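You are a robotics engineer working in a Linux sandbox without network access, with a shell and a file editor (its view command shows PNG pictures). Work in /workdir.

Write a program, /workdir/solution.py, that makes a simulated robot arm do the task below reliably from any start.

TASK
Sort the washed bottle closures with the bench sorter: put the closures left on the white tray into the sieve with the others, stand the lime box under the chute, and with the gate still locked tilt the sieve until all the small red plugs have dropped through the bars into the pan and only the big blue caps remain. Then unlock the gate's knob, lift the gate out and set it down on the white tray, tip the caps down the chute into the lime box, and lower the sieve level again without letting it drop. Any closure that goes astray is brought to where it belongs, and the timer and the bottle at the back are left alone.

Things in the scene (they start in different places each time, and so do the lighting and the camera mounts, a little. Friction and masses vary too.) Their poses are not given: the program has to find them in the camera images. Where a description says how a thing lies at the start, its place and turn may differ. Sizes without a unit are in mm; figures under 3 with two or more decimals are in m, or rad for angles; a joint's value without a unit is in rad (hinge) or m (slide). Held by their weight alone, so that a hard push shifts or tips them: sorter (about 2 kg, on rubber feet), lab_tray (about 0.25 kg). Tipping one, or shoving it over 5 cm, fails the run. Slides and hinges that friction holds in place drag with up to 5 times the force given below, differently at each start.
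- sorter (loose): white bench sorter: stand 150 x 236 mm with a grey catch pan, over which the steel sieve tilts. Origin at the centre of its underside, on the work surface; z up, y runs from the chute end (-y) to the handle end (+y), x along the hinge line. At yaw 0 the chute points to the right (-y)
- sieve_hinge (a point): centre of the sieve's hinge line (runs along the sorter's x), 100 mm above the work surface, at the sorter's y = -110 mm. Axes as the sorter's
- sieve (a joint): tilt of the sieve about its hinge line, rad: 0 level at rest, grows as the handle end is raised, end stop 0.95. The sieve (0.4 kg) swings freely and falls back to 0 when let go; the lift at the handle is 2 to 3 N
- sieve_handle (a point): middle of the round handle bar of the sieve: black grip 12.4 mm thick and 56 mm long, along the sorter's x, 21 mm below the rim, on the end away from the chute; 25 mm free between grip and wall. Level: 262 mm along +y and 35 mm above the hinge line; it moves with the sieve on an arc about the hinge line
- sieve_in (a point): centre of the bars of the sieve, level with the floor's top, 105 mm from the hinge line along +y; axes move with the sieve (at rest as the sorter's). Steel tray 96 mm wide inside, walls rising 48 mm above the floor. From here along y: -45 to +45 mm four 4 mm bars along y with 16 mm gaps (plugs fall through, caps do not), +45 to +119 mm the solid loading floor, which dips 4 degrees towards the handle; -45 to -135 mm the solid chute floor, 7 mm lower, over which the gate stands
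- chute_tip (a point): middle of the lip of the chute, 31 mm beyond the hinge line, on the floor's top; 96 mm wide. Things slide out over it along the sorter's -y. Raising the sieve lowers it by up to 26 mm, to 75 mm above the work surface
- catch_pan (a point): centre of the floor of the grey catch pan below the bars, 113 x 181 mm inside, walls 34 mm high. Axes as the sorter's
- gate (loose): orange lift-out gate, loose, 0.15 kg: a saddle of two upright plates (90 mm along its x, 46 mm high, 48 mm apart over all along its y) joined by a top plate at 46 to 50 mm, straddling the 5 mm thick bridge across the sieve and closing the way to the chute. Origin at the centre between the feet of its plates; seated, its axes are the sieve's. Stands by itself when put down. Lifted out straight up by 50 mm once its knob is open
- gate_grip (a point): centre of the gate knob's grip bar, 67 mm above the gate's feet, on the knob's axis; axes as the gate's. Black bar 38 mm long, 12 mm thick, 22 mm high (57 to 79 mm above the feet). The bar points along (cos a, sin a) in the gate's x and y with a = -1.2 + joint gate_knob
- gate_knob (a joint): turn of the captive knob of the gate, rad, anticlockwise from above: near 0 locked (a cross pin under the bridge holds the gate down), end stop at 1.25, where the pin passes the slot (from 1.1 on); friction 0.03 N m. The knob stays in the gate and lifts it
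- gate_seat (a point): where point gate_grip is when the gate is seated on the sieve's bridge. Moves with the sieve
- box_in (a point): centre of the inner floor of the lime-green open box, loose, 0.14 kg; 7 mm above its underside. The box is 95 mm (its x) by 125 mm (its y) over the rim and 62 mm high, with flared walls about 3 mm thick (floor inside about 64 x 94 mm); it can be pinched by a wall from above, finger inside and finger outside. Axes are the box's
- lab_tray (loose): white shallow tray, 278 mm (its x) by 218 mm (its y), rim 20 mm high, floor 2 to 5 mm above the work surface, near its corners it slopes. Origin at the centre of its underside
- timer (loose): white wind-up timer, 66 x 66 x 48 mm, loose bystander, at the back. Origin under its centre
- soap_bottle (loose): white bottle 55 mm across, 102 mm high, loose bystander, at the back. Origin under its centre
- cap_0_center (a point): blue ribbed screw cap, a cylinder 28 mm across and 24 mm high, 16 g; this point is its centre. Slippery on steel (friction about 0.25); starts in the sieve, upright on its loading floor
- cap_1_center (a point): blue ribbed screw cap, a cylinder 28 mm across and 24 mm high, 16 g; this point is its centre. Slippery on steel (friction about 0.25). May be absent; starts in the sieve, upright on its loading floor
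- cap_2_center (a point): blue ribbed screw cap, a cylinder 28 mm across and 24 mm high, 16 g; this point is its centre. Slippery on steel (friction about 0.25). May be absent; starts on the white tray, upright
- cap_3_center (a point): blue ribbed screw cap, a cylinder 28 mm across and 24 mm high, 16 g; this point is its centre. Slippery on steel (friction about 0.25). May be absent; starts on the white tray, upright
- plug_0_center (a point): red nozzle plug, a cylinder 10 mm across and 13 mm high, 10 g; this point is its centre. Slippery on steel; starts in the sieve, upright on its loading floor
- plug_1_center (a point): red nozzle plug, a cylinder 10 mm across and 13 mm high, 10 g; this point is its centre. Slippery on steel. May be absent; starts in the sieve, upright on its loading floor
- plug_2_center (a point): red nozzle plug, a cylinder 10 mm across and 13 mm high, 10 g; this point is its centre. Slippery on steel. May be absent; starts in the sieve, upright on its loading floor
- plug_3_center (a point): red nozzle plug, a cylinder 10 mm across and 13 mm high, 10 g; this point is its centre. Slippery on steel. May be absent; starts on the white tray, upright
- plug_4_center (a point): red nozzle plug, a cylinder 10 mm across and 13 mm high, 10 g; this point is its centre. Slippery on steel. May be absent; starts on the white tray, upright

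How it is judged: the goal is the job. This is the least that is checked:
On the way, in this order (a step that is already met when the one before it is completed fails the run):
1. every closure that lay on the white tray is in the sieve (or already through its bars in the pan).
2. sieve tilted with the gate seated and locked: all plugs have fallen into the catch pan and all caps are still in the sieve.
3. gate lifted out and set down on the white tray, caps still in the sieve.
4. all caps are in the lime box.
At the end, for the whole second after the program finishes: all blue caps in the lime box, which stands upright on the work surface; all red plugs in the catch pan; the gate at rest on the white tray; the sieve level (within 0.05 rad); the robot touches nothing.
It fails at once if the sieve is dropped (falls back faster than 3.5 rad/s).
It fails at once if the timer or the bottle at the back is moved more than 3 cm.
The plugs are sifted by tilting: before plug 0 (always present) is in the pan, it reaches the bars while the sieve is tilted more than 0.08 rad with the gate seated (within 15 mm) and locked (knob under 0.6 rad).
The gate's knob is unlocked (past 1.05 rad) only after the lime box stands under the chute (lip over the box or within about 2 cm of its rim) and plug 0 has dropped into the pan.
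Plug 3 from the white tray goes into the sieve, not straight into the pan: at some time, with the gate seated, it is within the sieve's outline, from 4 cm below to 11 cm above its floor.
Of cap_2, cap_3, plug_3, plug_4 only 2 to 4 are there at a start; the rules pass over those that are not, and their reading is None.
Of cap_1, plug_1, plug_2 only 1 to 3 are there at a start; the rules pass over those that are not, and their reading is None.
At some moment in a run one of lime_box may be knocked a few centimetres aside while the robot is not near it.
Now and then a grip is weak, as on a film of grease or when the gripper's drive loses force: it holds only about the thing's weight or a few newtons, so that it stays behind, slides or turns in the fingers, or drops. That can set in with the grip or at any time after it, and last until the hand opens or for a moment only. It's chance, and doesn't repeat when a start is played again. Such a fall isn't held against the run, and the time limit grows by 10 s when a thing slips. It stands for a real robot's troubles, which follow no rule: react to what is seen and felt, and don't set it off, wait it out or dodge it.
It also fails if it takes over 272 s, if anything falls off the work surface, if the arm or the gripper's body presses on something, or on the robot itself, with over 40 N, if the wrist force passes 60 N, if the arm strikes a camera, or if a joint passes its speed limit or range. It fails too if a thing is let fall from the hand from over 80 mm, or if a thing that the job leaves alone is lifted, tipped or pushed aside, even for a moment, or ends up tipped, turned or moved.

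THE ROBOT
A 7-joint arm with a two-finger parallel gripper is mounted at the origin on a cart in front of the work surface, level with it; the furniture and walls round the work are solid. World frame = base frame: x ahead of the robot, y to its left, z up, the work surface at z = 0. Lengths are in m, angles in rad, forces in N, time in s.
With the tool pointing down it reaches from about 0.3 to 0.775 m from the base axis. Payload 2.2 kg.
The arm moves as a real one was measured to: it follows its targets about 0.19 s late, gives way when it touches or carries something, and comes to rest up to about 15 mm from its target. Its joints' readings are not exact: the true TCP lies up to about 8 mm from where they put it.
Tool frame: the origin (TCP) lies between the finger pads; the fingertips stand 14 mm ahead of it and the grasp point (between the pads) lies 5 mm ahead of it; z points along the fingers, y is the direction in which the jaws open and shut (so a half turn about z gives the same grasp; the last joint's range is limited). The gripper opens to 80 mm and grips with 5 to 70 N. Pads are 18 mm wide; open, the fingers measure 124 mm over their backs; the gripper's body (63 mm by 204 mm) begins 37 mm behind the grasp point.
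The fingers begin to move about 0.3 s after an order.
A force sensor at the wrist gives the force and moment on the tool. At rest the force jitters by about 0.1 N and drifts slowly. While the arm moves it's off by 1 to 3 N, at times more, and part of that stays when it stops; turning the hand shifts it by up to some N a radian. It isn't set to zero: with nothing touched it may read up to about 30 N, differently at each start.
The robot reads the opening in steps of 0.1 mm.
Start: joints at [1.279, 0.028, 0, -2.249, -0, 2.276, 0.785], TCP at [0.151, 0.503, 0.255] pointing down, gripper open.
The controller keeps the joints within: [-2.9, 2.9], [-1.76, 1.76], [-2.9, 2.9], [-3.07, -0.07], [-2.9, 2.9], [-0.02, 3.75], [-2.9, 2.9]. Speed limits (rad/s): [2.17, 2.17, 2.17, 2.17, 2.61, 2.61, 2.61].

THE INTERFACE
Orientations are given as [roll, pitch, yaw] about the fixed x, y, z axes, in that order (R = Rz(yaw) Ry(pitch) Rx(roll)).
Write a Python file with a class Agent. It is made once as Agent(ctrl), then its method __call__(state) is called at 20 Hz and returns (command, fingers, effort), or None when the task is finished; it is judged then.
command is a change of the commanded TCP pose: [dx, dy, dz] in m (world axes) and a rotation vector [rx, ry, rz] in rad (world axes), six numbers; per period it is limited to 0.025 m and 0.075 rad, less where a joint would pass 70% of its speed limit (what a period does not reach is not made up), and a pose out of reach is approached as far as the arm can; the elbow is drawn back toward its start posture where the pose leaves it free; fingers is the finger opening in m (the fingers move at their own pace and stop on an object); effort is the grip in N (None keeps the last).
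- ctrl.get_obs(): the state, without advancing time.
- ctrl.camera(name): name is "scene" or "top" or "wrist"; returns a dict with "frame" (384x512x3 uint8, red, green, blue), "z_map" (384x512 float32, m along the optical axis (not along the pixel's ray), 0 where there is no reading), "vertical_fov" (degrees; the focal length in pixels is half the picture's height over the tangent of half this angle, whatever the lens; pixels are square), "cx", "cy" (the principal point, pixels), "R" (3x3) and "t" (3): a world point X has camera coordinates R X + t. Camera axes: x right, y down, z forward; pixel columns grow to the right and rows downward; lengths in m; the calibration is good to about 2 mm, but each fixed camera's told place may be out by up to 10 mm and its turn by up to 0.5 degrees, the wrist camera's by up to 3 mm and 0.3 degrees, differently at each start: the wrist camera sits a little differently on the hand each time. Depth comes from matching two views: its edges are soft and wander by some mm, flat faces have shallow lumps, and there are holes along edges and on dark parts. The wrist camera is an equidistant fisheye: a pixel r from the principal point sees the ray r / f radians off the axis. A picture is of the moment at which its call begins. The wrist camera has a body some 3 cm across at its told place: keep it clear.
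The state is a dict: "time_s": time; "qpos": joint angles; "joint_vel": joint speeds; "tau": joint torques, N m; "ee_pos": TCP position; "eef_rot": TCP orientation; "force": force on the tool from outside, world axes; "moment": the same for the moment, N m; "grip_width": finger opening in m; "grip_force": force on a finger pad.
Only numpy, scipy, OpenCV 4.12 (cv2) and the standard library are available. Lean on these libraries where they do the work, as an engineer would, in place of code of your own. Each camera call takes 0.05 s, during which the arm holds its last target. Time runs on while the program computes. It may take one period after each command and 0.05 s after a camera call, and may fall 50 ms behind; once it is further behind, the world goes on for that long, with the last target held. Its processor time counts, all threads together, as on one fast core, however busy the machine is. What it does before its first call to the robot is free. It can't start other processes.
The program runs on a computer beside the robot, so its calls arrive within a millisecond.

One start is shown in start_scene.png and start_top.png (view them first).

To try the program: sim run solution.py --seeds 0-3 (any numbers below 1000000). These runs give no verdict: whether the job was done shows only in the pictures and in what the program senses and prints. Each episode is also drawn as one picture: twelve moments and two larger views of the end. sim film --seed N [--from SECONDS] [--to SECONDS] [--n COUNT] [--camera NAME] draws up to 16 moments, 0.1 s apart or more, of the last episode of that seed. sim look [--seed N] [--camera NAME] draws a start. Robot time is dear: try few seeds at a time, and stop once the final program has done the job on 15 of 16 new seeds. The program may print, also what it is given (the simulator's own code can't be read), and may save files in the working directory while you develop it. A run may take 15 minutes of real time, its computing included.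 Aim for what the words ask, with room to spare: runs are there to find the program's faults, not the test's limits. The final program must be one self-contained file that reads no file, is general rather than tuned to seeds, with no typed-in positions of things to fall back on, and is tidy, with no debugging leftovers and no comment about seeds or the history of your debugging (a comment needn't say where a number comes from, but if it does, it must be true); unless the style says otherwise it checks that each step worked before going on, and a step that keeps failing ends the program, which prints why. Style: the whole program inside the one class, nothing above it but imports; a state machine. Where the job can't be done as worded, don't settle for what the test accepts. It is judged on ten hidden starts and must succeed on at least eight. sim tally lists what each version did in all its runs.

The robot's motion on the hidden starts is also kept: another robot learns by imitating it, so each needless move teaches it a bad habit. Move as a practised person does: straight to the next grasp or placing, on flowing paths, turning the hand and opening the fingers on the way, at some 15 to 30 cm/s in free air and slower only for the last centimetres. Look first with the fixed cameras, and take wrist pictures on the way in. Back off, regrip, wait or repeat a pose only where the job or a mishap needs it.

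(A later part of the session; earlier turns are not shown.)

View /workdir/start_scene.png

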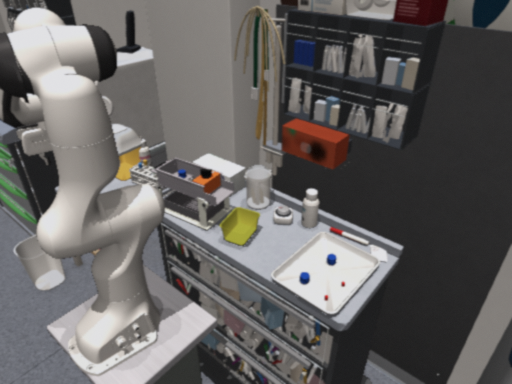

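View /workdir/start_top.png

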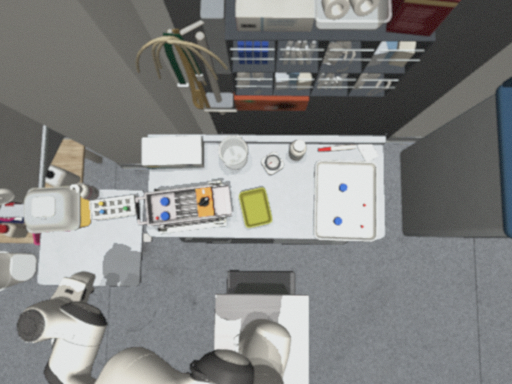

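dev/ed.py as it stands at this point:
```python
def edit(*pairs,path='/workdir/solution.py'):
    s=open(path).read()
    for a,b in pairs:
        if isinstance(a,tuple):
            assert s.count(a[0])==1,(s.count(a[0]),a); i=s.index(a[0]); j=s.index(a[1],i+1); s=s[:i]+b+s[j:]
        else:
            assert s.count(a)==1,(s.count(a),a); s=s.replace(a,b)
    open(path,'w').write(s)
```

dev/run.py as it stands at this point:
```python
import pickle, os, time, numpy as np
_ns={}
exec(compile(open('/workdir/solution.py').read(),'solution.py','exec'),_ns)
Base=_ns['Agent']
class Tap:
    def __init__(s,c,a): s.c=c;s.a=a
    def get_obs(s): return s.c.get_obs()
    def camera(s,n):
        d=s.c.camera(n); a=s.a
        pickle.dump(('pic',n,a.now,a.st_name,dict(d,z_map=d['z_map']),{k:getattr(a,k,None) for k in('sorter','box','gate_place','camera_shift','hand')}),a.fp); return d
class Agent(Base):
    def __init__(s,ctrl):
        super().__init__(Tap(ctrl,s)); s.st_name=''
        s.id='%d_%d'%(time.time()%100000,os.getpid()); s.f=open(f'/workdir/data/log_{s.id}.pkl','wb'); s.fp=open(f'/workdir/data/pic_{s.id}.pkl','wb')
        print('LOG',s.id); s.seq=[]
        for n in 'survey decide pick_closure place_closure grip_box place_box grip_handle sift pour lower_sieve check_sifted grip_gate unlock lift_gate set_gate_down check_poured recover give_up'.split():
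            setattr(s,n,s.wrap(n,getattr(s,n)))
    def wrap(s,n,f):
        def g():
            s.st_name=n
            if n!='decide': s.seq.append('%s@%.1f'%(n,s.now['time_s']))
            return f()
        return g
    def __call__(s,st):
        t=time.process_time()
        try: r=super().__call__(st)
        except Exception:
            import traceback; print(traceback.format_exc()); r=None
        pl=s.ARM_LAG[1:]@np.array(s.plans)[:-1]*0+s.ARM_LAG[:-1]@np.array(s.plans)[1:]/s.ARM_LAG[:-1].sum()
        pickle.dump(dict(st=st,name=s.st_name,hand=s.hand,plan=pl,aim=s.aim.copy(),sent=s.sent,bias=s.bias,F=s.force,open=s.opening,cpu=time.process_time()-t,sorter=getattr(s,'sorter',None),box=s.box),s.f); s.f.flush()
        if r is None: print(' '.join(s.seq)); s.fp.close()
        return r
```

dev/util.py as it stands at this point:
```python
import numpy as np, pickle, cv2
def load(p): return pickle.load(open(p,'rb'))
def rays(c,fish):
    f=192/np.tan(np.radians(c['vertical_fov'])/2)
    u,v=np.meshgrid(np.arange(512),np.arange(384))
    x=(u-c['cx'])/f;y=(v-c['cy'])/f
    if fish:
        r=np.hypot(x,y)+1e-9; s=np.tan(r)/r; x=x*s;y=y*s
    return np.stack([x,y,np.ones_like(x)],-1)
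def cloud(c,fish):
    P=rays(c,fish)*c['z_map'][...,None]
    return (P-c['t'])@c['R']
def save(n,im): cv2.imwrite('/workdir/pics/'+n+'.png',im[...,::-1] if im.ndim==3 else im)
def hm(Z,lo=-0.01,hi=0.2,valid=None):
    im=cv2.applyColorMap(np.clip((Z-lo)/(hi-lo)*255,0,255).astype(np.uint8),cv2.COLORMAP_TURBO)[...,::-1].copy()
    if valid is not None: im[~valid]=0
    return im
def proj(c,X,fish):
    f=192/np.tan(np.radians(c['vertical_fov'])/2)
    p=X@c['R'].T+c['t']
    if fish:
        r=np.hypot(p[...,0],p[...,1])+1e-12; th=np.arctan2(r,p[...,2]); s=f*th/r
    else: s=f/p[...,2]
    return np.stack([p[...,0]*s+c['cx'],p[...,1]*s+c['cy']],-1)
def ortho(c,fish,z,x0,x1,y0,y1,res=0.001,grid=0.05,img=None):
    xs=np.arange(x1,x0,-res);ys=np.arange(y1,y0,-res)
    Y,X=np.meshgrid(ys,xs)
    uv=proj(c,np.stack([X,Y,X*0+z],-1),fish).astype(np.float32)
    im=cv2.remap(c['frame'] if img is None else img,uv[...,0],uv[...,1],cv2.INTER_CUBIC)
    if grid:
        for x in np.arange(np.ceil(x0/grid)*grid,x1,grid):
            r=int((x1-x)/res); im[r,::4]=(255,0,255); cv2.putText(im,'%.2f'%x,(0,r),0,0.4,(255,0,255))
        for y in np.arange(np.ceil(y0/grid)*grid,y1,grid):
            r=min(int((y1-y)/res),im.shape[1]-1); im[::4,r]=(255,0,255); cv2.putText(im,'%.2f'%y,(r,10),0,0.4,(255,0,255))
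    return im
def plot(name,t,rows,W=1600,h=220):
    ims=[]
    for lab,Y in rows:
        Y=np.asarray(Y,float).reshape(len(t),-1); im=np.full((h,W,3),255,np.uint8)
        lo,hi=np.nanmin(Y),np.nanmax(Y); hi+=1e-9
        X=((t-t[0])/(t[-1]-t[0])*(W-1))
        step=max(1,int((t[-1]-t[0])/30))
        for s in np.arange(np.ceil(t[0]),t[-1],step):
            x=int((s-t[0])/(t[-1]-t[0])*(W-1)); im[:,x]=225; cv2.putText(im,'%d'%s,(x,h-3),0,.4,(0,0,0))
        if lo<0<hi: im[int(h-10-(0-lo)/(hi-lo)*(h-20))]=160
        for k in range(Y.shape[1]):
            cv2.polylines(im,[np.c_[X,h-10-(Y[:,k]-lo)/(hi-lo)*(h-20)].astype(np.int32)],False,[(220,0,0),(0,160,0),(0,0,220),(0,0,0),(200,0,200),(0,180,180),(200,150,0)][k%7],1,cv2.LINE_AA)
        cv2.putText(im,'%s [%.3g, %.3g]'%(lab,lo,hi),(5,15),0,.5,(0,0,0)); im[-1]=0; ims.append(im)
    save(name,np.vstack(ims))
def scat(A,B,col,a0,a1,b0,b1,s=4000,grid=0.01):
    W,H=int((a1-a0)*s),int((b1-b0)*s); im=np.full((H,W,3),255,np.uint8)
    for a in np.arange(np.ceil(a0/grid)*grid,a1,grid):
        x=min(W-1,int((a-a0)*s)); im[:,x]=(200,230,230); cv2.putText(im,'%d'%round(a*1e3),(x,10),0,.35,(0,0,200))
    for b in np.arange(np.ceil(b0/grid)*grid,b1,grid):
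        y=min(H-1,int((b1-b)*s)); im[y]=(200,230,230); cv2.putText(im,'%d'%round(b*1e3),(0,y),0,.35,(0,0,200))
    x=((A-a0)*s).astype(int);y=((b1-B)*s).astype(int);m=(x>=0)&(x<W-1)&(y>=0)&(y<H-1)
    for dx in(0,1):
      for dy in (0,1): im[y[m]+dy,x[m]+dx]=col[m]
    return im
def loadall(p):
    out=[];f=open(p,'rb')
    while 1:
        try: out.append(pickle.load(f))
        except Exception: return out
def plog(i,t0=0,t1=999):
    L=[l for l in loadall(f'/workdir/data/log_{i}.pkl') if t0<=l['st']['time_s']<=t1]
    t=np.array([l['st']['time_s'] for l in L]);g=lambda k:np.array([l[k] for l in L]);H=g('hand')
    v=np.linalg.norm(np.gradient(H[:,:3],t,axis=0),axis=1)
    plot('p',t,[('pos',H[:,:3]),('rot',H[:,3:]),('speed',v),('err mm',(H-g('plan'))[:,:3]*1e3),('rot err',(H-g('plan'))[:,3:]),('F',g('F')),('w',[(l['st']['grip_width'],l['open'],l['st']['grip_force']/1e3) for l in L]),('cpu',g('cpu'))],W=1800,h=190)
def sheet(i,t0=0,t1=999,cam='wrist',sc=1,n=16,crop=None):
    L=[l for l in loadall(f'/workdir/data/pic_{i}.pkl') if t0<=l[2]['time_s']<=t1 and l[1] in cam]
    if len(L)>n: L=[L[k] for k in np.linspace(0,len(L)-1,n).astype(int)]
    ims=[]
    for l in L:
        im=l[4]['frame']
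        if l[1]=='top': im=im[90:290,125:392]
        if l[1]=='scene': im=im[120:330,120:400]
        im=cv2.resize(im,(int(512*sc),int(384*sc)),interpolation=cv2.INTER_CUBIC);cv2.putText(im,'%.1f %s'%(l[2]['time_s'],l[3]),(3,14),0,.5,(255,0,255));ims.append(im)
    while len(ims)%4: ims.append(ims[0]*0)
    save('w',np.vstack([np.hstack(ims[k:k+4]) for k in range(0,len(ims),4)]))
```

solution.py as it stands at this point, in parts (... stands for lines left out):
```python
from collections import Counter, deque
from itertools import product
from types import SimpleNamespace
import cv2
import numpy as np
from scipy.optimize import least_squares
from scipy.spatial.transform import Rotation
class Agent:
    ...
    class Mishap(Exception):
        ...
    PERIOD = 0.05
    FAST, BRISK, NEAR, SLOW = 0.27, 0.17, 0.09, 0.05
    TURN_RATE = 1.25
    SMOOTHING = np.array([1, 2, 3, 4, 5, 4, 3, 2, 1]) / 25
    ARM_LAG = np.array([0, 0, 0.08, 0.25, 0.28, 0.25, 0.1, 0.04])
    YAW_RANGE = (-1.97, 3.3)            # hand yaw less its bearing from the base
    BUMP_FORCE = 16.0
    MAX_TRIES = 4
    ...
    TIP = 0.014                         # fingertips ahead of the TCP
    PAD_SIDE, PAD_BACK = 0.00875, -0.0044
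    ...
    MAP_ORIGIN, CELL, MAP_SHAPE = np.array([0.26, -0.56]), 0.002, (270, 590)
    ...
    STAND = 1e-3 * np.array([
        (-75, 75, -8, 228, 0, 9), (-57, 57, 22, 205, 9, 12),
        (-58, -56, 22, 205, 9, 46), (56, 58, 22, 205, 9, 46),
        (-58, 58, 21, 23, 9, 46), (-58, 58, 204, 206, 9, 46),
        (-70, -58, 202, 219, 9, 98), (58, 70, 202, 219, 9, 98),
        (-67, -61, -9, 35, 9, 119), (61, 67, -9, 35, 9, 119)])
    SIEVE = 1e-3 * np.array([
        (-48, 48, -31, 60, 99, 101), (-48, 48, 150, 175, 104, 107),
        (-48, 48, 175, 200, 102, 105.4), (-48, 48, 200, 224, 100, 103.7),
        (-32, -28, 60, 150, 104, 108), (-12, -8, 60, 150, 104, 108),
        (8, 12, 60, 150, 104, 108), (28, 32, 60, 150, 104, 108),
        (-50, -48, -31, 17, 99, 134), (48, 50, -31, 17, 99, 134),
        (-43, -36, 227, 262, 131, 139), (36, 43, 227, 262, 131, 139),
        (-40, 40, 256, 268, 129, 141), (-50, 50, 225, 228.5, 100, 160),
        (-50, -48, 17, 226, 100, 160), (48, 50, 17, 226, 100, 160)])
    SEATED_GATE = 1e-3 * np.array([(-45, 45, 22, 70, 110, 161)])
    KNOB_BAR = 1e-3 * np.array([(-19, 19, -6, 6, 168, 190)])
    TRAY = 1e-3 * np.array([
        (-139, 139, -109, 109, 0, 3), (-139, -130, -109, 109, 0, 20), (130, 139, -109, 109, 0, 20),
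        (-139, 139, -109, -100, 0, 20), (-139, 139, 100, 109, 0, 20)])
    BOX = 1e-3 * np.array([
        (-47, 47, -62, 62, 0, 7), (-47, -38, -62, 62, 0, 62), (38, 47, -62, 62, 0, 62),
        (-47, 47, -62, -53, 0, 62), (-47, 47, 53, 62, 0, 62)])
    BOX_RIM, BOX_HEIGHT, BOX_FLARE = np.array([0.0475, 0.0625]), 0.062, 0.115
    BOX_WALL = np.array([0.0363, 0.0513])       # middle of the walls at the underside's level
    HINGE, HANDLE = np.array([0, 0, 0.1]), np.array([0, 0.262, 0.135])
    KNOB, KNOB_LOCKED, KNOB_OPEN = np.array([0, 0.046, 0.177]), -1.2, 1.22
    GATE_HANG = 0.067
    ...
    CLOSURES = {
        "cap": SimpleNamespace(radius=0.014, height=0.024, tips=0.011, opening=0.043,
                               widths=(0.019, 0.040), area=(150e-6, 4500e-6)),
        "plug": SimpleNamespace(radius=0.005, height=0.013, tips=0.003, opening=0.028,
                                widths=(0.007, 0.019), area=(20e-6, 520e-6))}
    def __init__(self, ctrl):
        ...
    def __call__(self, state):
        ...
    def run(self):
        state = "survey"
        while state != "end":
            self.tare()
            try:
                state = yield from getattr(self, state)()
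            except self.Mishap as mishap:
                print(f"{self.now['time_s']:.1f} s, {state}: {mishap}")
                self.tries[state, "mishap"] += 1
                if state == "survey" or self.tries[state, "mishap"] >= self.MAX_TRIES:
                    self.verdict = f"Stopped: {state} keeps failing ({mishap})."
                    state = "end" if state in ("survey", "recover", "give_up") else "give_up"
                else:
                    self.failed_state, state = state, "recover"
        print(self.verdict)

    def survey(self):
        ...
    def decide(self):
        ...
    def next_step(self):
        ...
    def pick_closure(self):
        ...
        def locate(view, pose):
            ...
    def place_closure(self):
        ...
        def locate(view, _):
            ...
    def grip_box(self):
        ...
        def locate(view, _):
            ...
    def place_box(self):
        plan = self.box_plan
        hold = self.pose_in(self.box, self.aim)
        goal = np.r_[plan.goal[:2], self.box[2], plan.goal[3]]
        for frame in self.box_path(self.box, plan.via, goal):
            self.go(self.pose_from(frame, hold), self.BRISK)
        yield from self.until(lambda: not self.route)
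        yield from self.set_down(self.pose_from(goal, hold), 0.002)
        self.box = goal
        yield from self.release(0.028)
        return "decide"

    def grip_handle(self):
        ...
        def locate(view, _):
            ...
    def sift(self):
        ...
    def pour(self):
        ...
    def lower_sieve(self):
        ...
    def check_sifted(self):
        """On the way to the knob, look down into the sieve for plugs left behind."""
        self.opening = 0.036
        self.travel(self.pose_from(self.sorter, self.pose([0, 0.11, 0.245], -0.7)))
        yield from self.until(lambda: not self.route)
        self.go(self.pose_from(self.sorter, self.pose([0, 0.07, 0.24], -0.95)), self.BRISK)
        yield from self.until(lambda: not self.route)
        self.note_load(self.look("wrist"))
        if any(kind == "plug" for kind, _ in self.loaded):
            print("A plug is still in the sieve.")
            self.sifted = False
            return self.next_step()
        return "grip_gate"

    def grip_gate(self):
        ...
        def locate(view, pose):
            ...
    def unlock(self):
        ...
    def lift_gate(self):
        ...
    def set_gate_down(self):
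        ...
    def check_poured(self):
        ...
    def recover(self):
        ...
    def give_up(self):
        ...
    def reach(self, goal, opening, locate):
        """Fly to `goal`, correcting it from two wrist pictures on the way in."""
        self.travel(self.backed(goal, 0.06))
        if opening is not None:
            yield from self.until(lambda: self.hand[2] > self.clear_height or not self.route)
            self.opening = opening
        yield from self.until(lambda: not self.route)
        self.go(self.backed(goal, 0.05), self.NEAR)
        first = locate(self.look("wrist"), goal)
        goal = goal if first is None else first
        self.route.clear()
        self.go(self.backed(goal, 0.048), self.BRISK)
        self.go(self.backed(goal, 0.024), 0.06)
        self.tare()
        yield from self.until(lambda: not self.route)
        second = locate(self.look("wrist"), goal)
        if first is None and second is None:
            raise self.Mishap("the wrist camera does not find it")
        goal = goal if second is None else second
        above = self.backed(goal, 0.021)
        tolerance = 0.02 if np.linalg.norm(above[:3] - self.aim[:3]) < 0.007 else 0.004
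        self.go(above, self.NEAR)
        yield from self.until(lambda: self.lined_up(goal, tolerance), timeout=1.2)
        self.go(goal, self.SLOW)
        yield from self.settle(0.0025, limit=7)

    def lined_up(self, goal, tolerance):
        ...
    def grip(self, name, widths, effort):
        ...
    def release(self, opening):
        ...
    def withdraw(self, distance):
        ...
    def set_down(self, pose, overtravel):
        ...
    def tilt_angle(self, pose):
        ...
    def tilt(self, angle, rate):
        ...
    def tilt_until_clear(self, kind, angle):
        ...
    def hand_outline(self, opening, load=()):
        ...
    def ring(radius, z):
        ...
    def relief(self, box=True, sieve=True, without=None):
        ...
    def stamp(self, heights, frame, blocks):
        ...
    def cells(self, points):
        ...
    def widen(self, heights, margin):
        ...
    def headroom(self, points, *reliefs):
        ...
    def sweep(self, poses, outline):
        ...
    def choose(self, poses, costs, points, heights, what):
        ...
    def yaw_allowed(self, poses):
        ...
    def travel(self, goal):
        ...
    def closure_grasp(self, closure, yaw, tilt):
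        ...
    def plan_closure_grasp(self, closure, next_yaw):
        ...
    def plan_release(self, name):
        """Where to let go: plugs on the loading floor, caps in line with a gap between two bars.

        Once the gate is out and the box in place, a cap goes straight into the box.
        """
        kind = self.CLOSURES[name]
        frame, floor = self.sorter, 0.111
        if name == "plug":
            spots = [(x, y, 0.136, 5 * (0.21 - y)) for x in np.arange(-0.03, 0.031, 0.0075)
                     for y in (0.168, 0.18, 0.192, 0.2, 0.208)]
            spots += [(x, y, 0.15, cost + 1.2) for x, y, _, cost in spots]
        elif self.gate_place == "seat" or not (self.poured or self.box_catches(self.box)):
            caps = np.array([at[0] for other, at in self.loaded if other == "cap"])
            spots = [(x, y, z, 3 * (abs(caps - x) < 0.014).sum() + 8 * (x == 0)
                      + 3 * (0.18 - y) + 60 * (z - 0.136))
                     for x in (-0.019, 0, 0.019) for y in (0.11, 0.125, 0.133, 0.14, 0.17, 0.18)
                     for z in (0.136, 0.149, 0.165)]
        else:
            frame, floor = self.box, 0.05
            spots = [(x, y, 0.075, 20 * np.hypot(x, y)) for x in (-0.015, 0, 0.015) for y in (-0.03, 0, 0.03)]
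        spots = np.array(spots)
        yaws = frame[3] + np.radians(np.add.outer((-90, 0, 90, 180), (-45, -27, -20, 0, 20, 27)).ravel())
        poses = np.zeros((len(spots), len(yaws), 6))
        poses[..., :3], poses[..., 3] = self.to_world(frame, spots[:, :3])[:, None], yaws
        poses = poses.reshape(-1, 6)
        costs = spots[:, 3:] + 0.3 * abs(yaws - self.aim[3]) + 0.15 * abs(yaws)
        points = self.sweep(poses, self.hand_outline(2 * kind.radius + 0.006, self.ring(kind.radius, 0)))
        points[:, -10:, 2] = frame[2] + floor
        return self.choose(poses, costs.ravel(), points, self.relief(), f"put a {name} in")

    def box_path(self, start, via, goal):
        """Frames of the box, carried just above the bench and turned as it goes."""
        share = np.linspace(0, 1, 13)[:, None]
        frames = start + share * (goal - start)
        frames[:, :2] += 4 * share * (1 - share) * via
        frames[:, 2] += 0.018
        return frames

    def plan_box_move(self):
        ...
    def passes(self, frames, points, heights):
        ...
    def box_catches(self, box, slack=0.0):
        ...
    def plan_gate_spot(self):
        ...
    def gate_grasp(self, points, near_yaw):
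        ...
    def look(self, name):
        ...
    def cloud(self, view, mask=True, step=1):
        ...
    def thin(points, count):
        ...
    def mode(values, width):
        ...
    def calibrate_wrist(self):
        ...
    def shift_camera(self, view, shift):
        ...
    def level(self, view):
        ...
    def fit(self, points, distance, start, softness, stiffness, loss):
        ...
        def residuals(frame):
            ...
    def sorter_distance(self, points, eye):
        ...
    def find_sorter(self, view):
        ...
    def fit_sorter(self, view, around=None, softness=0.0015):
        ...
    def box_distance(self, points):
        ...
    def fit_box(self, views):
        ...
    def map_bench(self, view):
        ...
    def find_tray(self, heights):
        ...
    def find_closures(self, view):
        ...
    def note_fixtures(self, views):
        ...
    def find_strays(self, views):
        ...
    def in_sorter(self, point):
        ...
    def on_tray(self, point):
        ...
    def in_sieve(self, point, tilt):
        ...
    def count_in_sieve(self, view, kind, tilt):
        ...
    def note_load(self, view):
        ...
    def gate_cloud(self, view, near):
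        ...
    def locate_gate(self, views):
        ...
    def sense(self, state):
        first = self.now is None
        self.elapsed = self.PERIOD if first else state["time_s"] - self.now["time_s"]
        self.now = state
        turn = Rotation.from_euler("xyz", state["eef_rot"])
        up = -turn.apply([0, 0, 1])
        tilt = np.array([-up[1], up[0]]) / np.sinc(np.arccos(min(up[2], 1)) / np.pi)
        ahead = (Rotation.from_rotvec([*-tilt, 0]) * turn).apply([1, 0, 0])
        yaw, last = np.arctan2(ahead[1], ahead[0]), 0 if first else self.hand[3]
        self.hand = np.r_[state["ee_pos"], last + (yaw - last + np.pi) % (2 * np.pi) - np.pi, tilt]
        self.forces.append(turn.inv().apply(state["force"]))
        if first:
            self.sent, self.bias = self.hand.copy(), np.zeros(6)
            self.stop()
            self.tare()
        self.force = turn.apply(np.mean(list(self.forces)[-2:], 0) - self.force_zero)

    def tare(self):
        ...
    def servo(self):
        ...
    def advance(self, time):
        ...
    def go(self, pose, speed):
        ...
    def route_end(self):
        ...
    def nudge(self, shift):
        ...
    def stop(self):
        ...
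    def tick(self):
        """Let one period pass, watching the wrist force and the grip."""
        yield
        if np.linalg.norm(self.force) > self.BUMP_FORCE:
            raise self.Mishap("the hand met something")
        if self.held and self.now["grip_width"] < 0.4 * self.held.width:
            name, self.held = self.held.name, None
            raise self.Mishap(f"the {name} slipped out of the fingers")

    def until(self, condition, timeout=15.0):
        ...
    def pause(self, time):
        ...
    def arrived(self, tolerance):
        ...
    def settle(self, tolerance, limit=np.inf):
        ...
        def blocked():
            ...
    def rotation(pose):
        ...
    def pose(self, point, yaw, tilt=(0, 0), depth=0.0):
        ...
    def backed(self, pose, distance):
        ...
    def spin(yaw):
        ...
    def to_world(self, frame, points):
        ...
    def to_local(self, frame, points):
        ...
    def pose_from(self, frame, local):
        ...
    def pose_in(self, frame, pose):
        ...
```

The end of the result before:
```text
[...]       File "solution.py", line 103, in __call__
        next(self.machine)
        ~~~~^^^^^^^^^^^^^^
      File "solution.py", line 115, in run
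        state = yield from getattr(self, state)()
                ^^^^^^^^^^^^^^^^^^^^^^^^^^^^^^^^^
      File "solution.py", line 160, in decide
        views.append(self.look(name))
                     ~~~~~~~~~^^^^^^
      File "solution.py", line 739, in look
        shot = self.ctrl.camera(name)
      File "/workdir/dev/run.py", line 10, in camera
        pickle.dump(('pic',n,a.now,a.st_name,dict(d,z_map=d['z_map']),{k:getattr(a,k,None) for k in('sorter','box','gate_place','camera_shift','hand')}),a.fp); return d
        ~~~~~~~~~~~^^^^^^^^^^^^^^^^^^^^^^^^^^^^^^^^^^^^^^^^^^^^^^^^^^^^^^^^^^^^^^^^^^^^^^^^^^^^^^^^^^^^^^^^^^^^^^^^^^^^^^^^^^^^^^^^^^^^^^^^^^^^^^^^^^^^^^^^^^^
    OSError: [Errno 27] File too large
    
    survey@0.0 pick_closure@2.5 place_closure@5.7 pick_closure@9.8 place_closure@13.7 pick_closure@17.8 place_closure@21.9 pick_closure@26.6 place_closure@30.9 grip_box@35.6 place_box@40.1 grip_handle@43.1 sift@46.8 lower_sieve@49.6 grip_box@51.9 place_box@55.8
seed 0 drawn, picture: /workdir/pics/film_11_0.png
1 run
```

```bash
cd /workdir/dev; df -h /workdir | tail -1; python3 - <<'E'
from util import *
np.set_printoptions(precision=4,suppress=True,linewidth=200)
plog('24381_1304',17);sheet('24381_1304',t0=21,sc=.9,n=20)
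p=None
for l in loadall('/workdir/data/log_24381_1304.pkl'):
    k=(str(l['sorter']),str(l['box']))
    if k!=p: print('%.1f'%l['st']['time_s'],l['name'],*k)
    p=k
E
```

View /workdir/pics/p.png

View /workdir/pics/w.png

View /workdir/pics/film_11_0.png

```text
/dev/vda        252G  2.0G   80G   3% /
0.0 survey [ 0.4397  0.0566  0.0009 -0.0026] [ 0.5244 -0.0475 -0.0012  0.2966]
2.2 survey [ 0.4369  0.0541  0.003  -0.0064] [ 0.5244 -0.0475 -0.0012  0.2966]
2.4 survey [ 0.4367  0.054   0.003  -0.0061] [ 0.5215 -0.0501  0.001   0.2966]
7.7 place_closure [ 0.4388  0.0538  0.002  -0.0057] [ 0.5215 -0.0501  0.001   0.2966]
8.2 place_closure [ 0.4375  0.0552  0.0027 -0.0051] [ 0.5215 -0.0501  0.001   0.2966]
9.8 pick_closure [ 0.4375  0.0552  0.0027 -0.0051] [ 0.5205 -0.0482  0.0018  0.3148]
15.7 place_closure [ 0.4385  0.0531  0.0023 -0.0056] [ 0.5205 -0.0482  0.0018  0.3148]
16.2 place_closure [ 0.4372  0.0544  0.003  -0.0057] [ 0.5205 -0.0482  0.0018  0.3148]
17.8 pick_closure [ 0.4372  0.0544  0.003  -0.0057] [ 0.5208 -0.0485  0.0029  0.3156]
24.4 place_closure [ 0.4376  0.0546  0.0031 -0.0054] [ 0.5208 -0.0485  0.0029  0.3156]
24.9 place_closure [ 0.4363  0.0558  0.0028 -0.0052] [ 0.5208 -0.0485  0.0029  0.3156]
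26.6 pick_closure [ 0.4363  0.0558  0.0028 -0.0052] [ 0.5203 -0.0484  0.0021  0.2872]
33.5 place_closure [ 0.4369  0.0543  0.0024 -0.0052] [ 0.5203 -0.0484  0.0021  0.2872]
34.0 place_closure [ 0.4357  0.0552  0.0028 -0.005 ] [ 0.5203 -0.0484  0.0021  0.2872]
35.6 grip_box [ 0.4357  0.0552  0.0028 -0.005 ] [ 0.5209 -0.0499  0.002   0.2954]
38.0 grip_box [ 0.4357  0.0552  0.0028 -0.005 ] [ 0.5229 -0.0503  0.0025  0.3112]
38.5 grip_box [ 0.4357  0.0552  0.0028 -0.005 ] [ 0.5232 -0.0517  0.0016  0.3168]
42.3 place_box [ 0.4357  0.0552  0.0028 -0.005 ] [ 0.4353 -0.0233  0.0016 -0.005 ]
43.1 grip_handle [ 0.4357  0.0552  0.0028 -0.005 ] [ 0.4345 -0.0235  0.0018 -0.0007]
44.9 grip_handle [ 0.4379  0.0557  0.0036 -0.0052] [ 0.4345 -0.0235  0.0018 -0.0007]
45.4 grip_handle [ 0.4366  0.0561  0.0033 -0.005 ] [ 0.4345 -0.0235  0.0018 -0.0007]
51.9 grip_box [ 0.4366  0.0561  0.0033 -0.005 ] [ 0.4464 -0.0604  0.0015 -0.0128]
53.6 grip_box [ 0.4366  0.0561  0.0033 -0.005 ] [ 0.4476 -0.0623  0.0026 -0.041 ]
54.1 grip_box [ 0.4366  0.0561  0.0033 -0.005 ] [ 0.4476 -0.0625  0.0015 -0.0423]
58.0 place_box [ 0.4366  0.0561  0.0033 -0.005 ] [ 0.4362 -0.0224  0.0015 -0.005 ]
```

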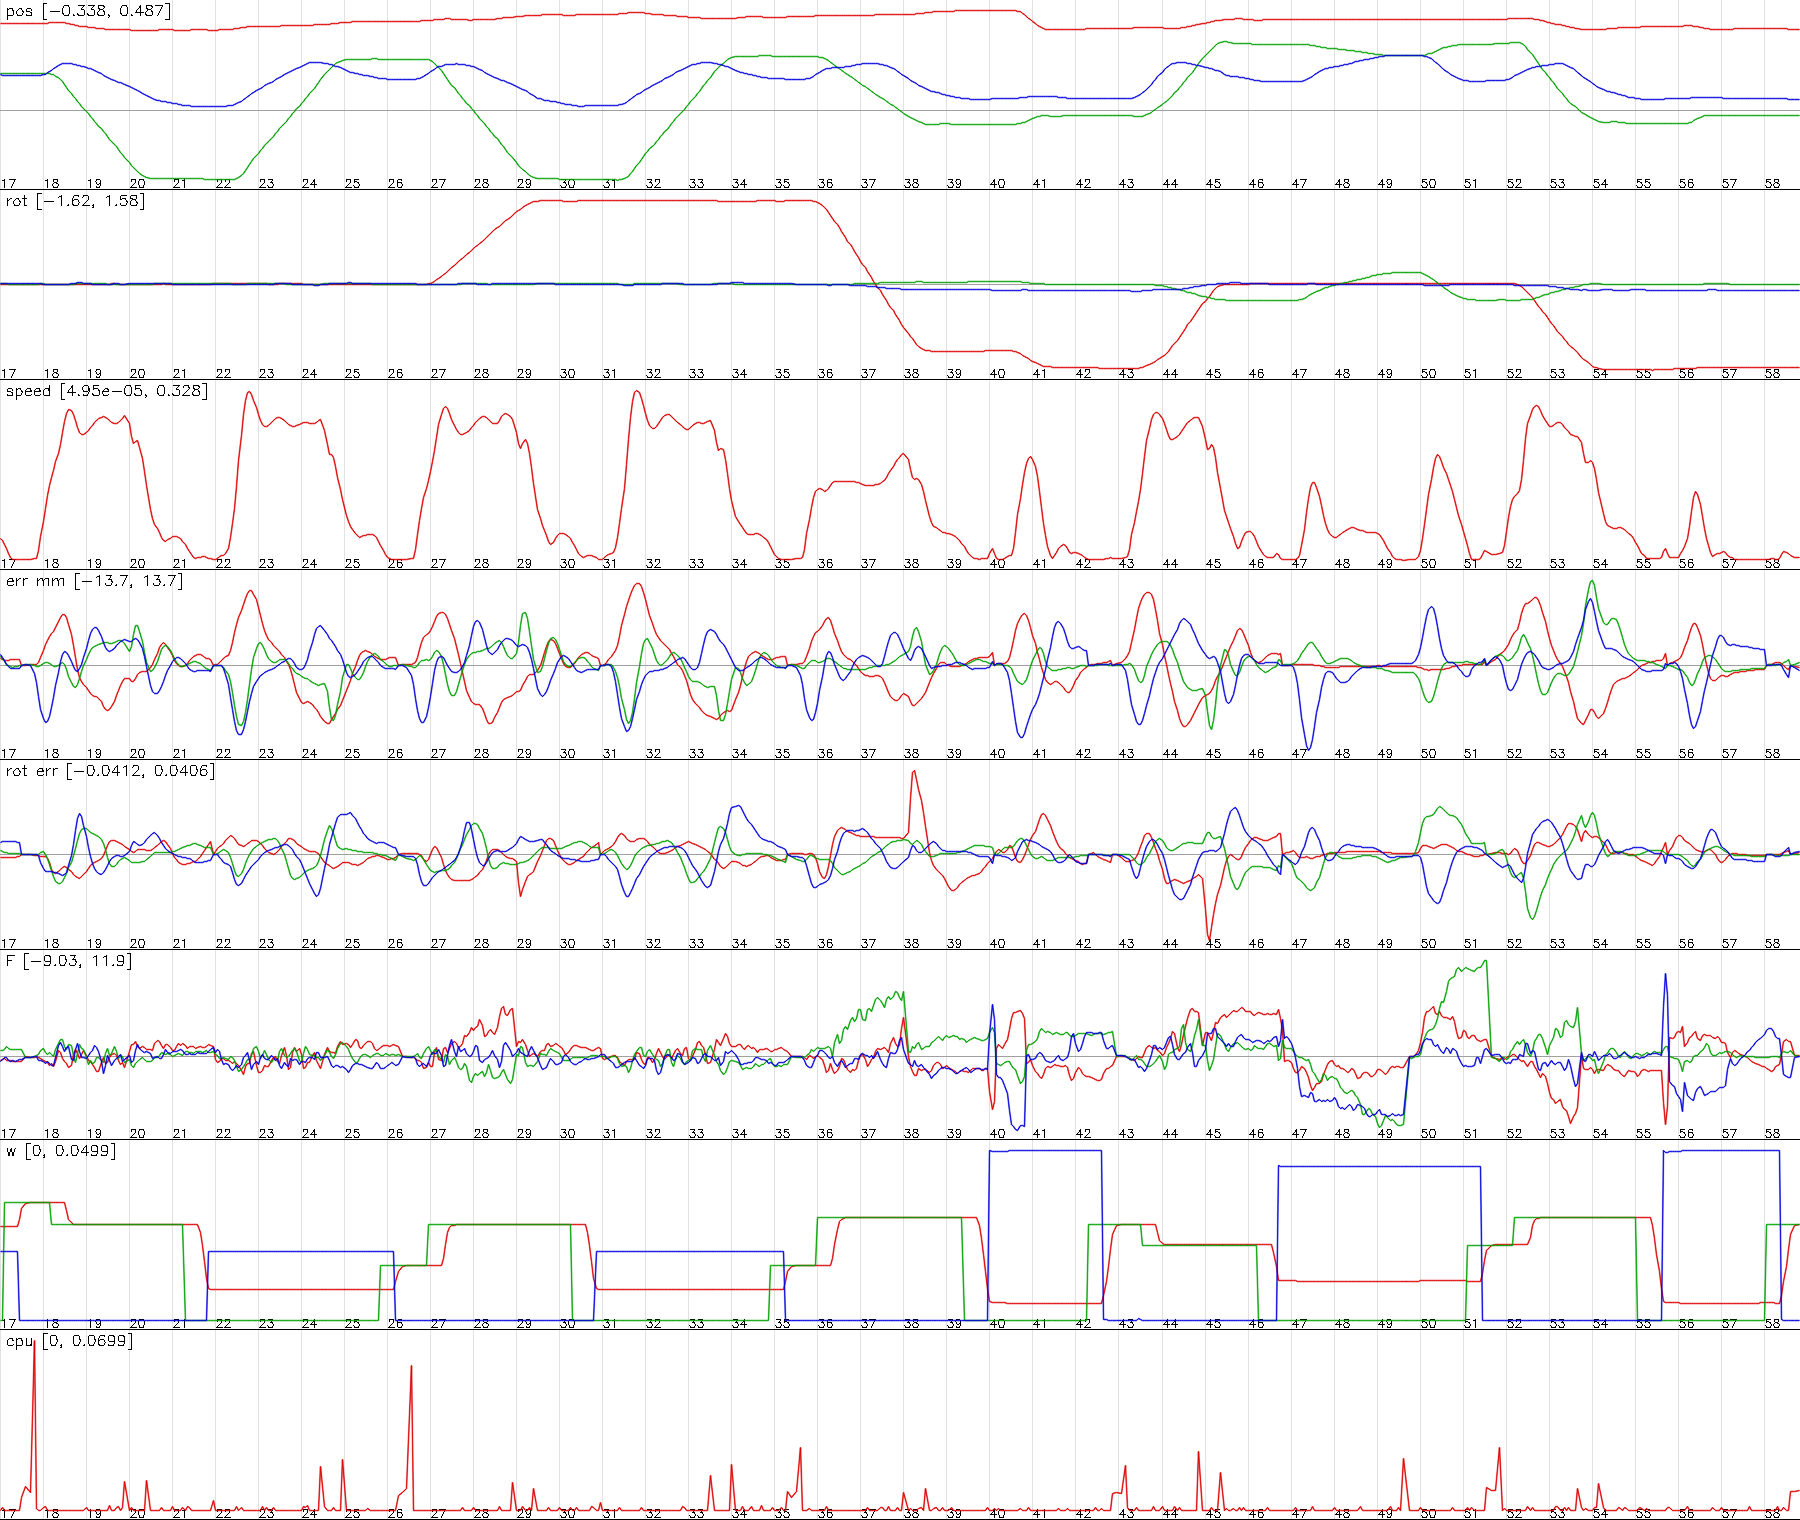

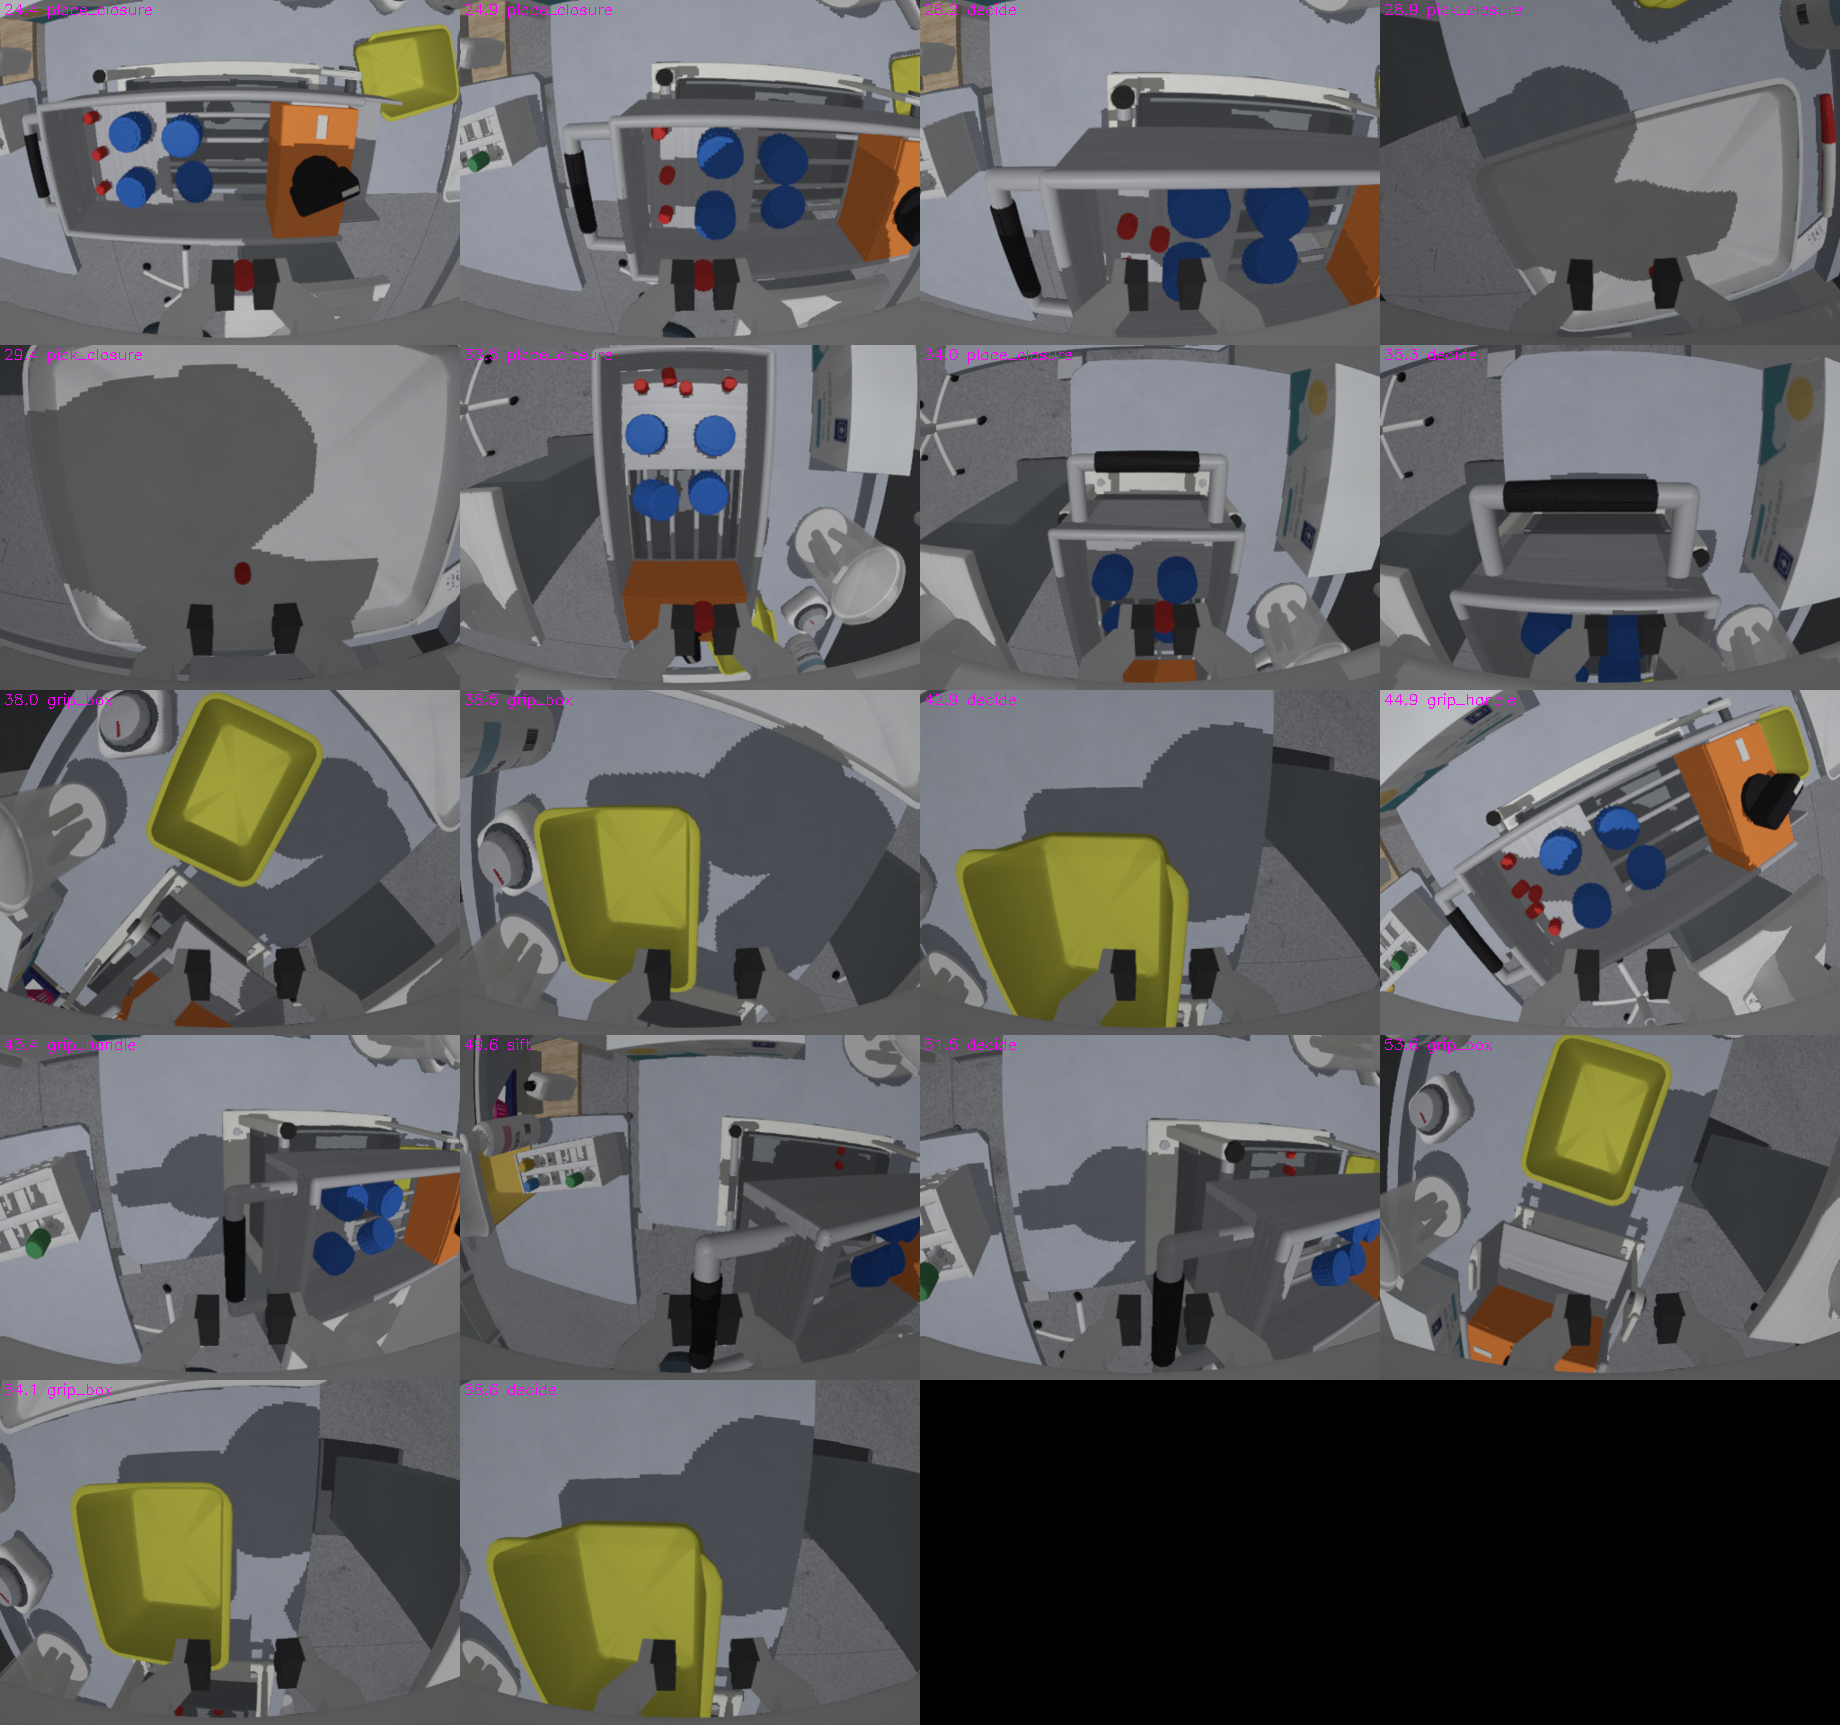

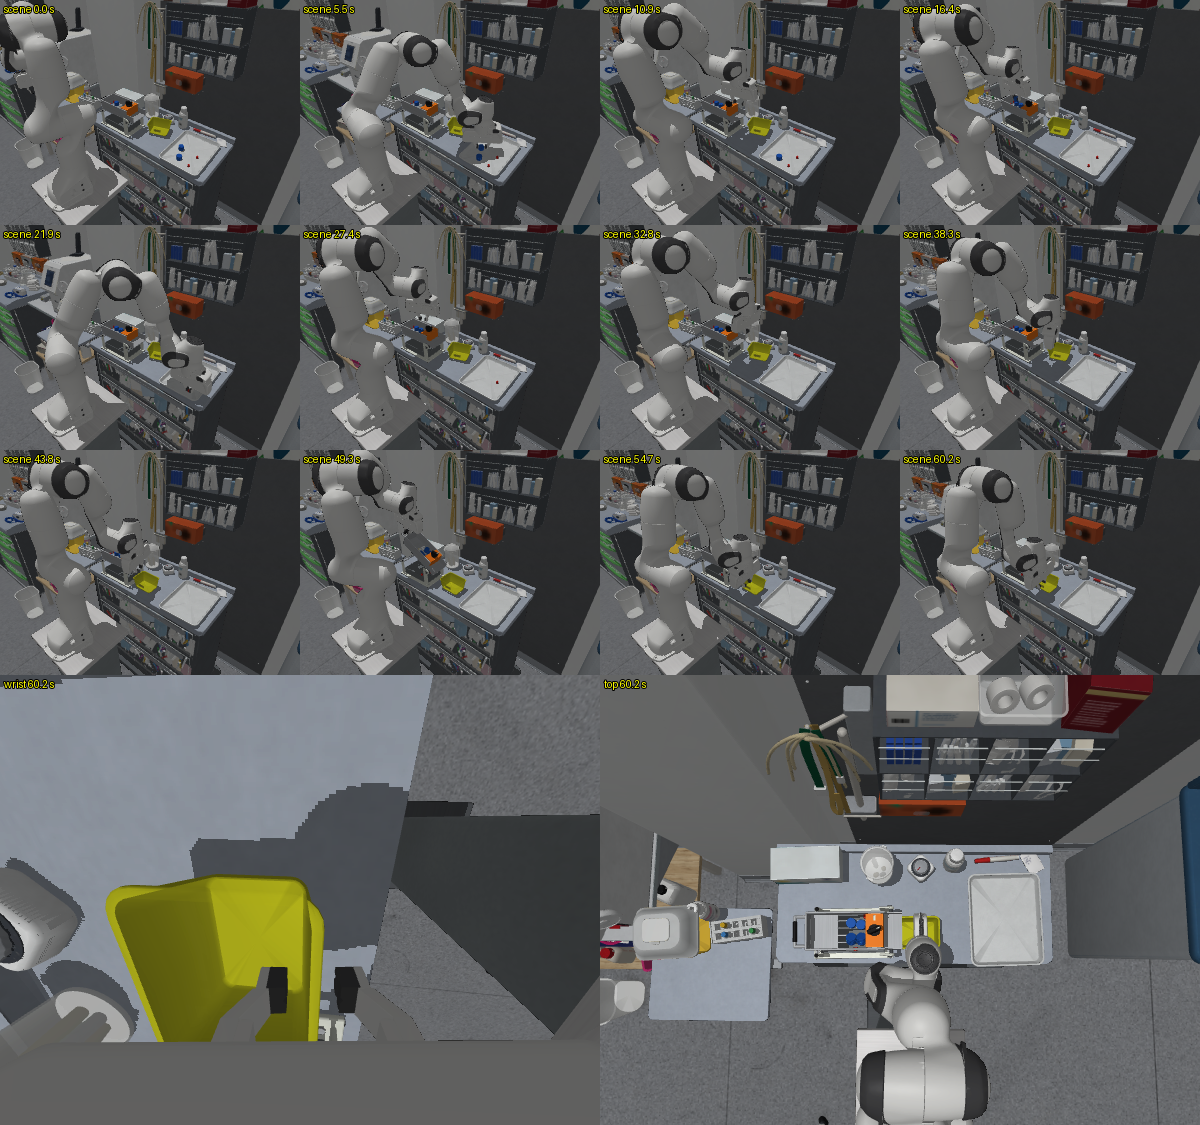

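```bash
cd /workdir/dev; python3 - <<'E'
from ed import edit
edit(
('''        self.force = turn.apply(np.mean(list(self.forces)[-2:], 0) - self.force_zero)
''','''            self.force_drift = self.forces[0]
        reading = np.mean(list(self.forces)[-2:], 0)
        self.force_drift = self.force_drift + 0.03 * (reading - self.force_drift)
        self.force = turn.apply(reading - self.force_zero)
        self.jolt = np.linalg.norm(reading - self.force_drift)
'''),
('if np.linalg.norm(self.force) > self.BUMP_FORCE:','if self.jolt > self.BUMP_FORCE:'),
('''0.06)
        self.tare()
        yield from self.until(lambda: not self.route)
''','''0.06)
        yield from self.until(lambda: not self.route)
        self.tare()
'''),
('(-0.019, 0, 0.019)','(-0.018, 0, 0.018)'),('60 * (z - 0.136)','100 * (z - 0.136)'),
('(-45, -27, -20, 0, 20, 27)','(-45, -28, -23, 0, 18, 24)'),
('''        for frame in self.box_path(self.box, plan.via, goal):
            self.go(self.pose_from(frame, hold), self.BRISK)
''','''        for i, frame in enumerate(self.box_path(self.box, plan.via, goal)):
            self.go(self.pose_from(frame, hold), self.BRISK if i else self.NEAR)
'''),
('frames[:, 2] += 0.018','frames[:, 2] += 0.02'),
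)
edit(("""        pickle.dump(('pic'""","""        a.n+=1; a.fp=open(f'/workdir/data/{a.id}/{a.n:04d}.pkl','wb')
        pickle.dump(('pic'"""),("a.fp); return d","a.fp); a.fp.close(); return d"),("s.fp=open(f'/workdir/data/pic_{s.id}.pkl','wb')","s.n=0; os.mkdir(f'/workdir/data/{s.id}')"),("; s.fp.close()\n","\n"),path='run.py')
edit(("L=[l for l in loadall(f'/workdir/data/pic_{i}.pkl') if","L=[l for l in pics(i) if"),("def sheet","def pics(i):\n    import glob\n    return [load(f) for f in sorted(glob.glob(f'/workdir/data/{i}/*.pkl'))]\ndef sheet"),path='util.py')
E
cd ..; rm data/pic_*; sim run dev/run.py --seeds 0-1
```

```text
seed 0: ran (79.45 s)
  peaks (forces smoothed over 0.04 s; joint_speed as a share of its limit): {'wrist_N': 9.71, 'joint_speed': 0.51}
  printed:
    LOG 24569_1376
    Done: the sieve is empty and level, and no closure is seen astray.
    survey@0.0 pick_closure@2.5 place_closure@5.7 pick_closure@9.8 place_closure@13.8 pick_closure@17.9 place_closure@22.2 pick_closure@26.9 place_closure@31.3 grip_box@36.0 place_box@40.5 grip_handle@43.3 sift@47.0 lower_sieve@49.8 grip_box@52.0 place_box@55.9 check_sifted@58.3 grip_gate@59.6 unlock@62.0 lift_gate@63.5 set_gate_down@64.3 grip_handle@68.0 pour@72.4 lower_sieve@74.9 check_poured@77.1
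seed 1: ran (72.1 s)
  peaks (forces smoothed over 0.04 s; joint_speed as a share of its limit): {'wrist_N': 6.39, 'joint_speed': 0.53}
  printed:
    LOG 24569_1377
    Done: the sieve is empty and level, and no closure is seen astray.
    survey@0.0 pick_closure@2.3 place_closure@6.0 pick_closure@10.4 place_closure@15.0 pick_closure@19.6 place_closure@24.1 grip_box@28.8 place_box@32.6 grip_handle@35.4 sift@39.0 lower_sieve@41.8 grip_box@44.1 place_box@48.0 check_sifted@50.6 grip_gate@52.0 unlock@54.4 lift_gate@55.9 set_gate_down@56.6 grip_handle@60.5 pour@65.0 lower_sieve@67.5 check_poured@69.8
seed 0 drawn, picture: /workdir/pics/film_13_0.png
seed 1 drawn, picture: /workdir/pics/film_13_1.png
2 run
```

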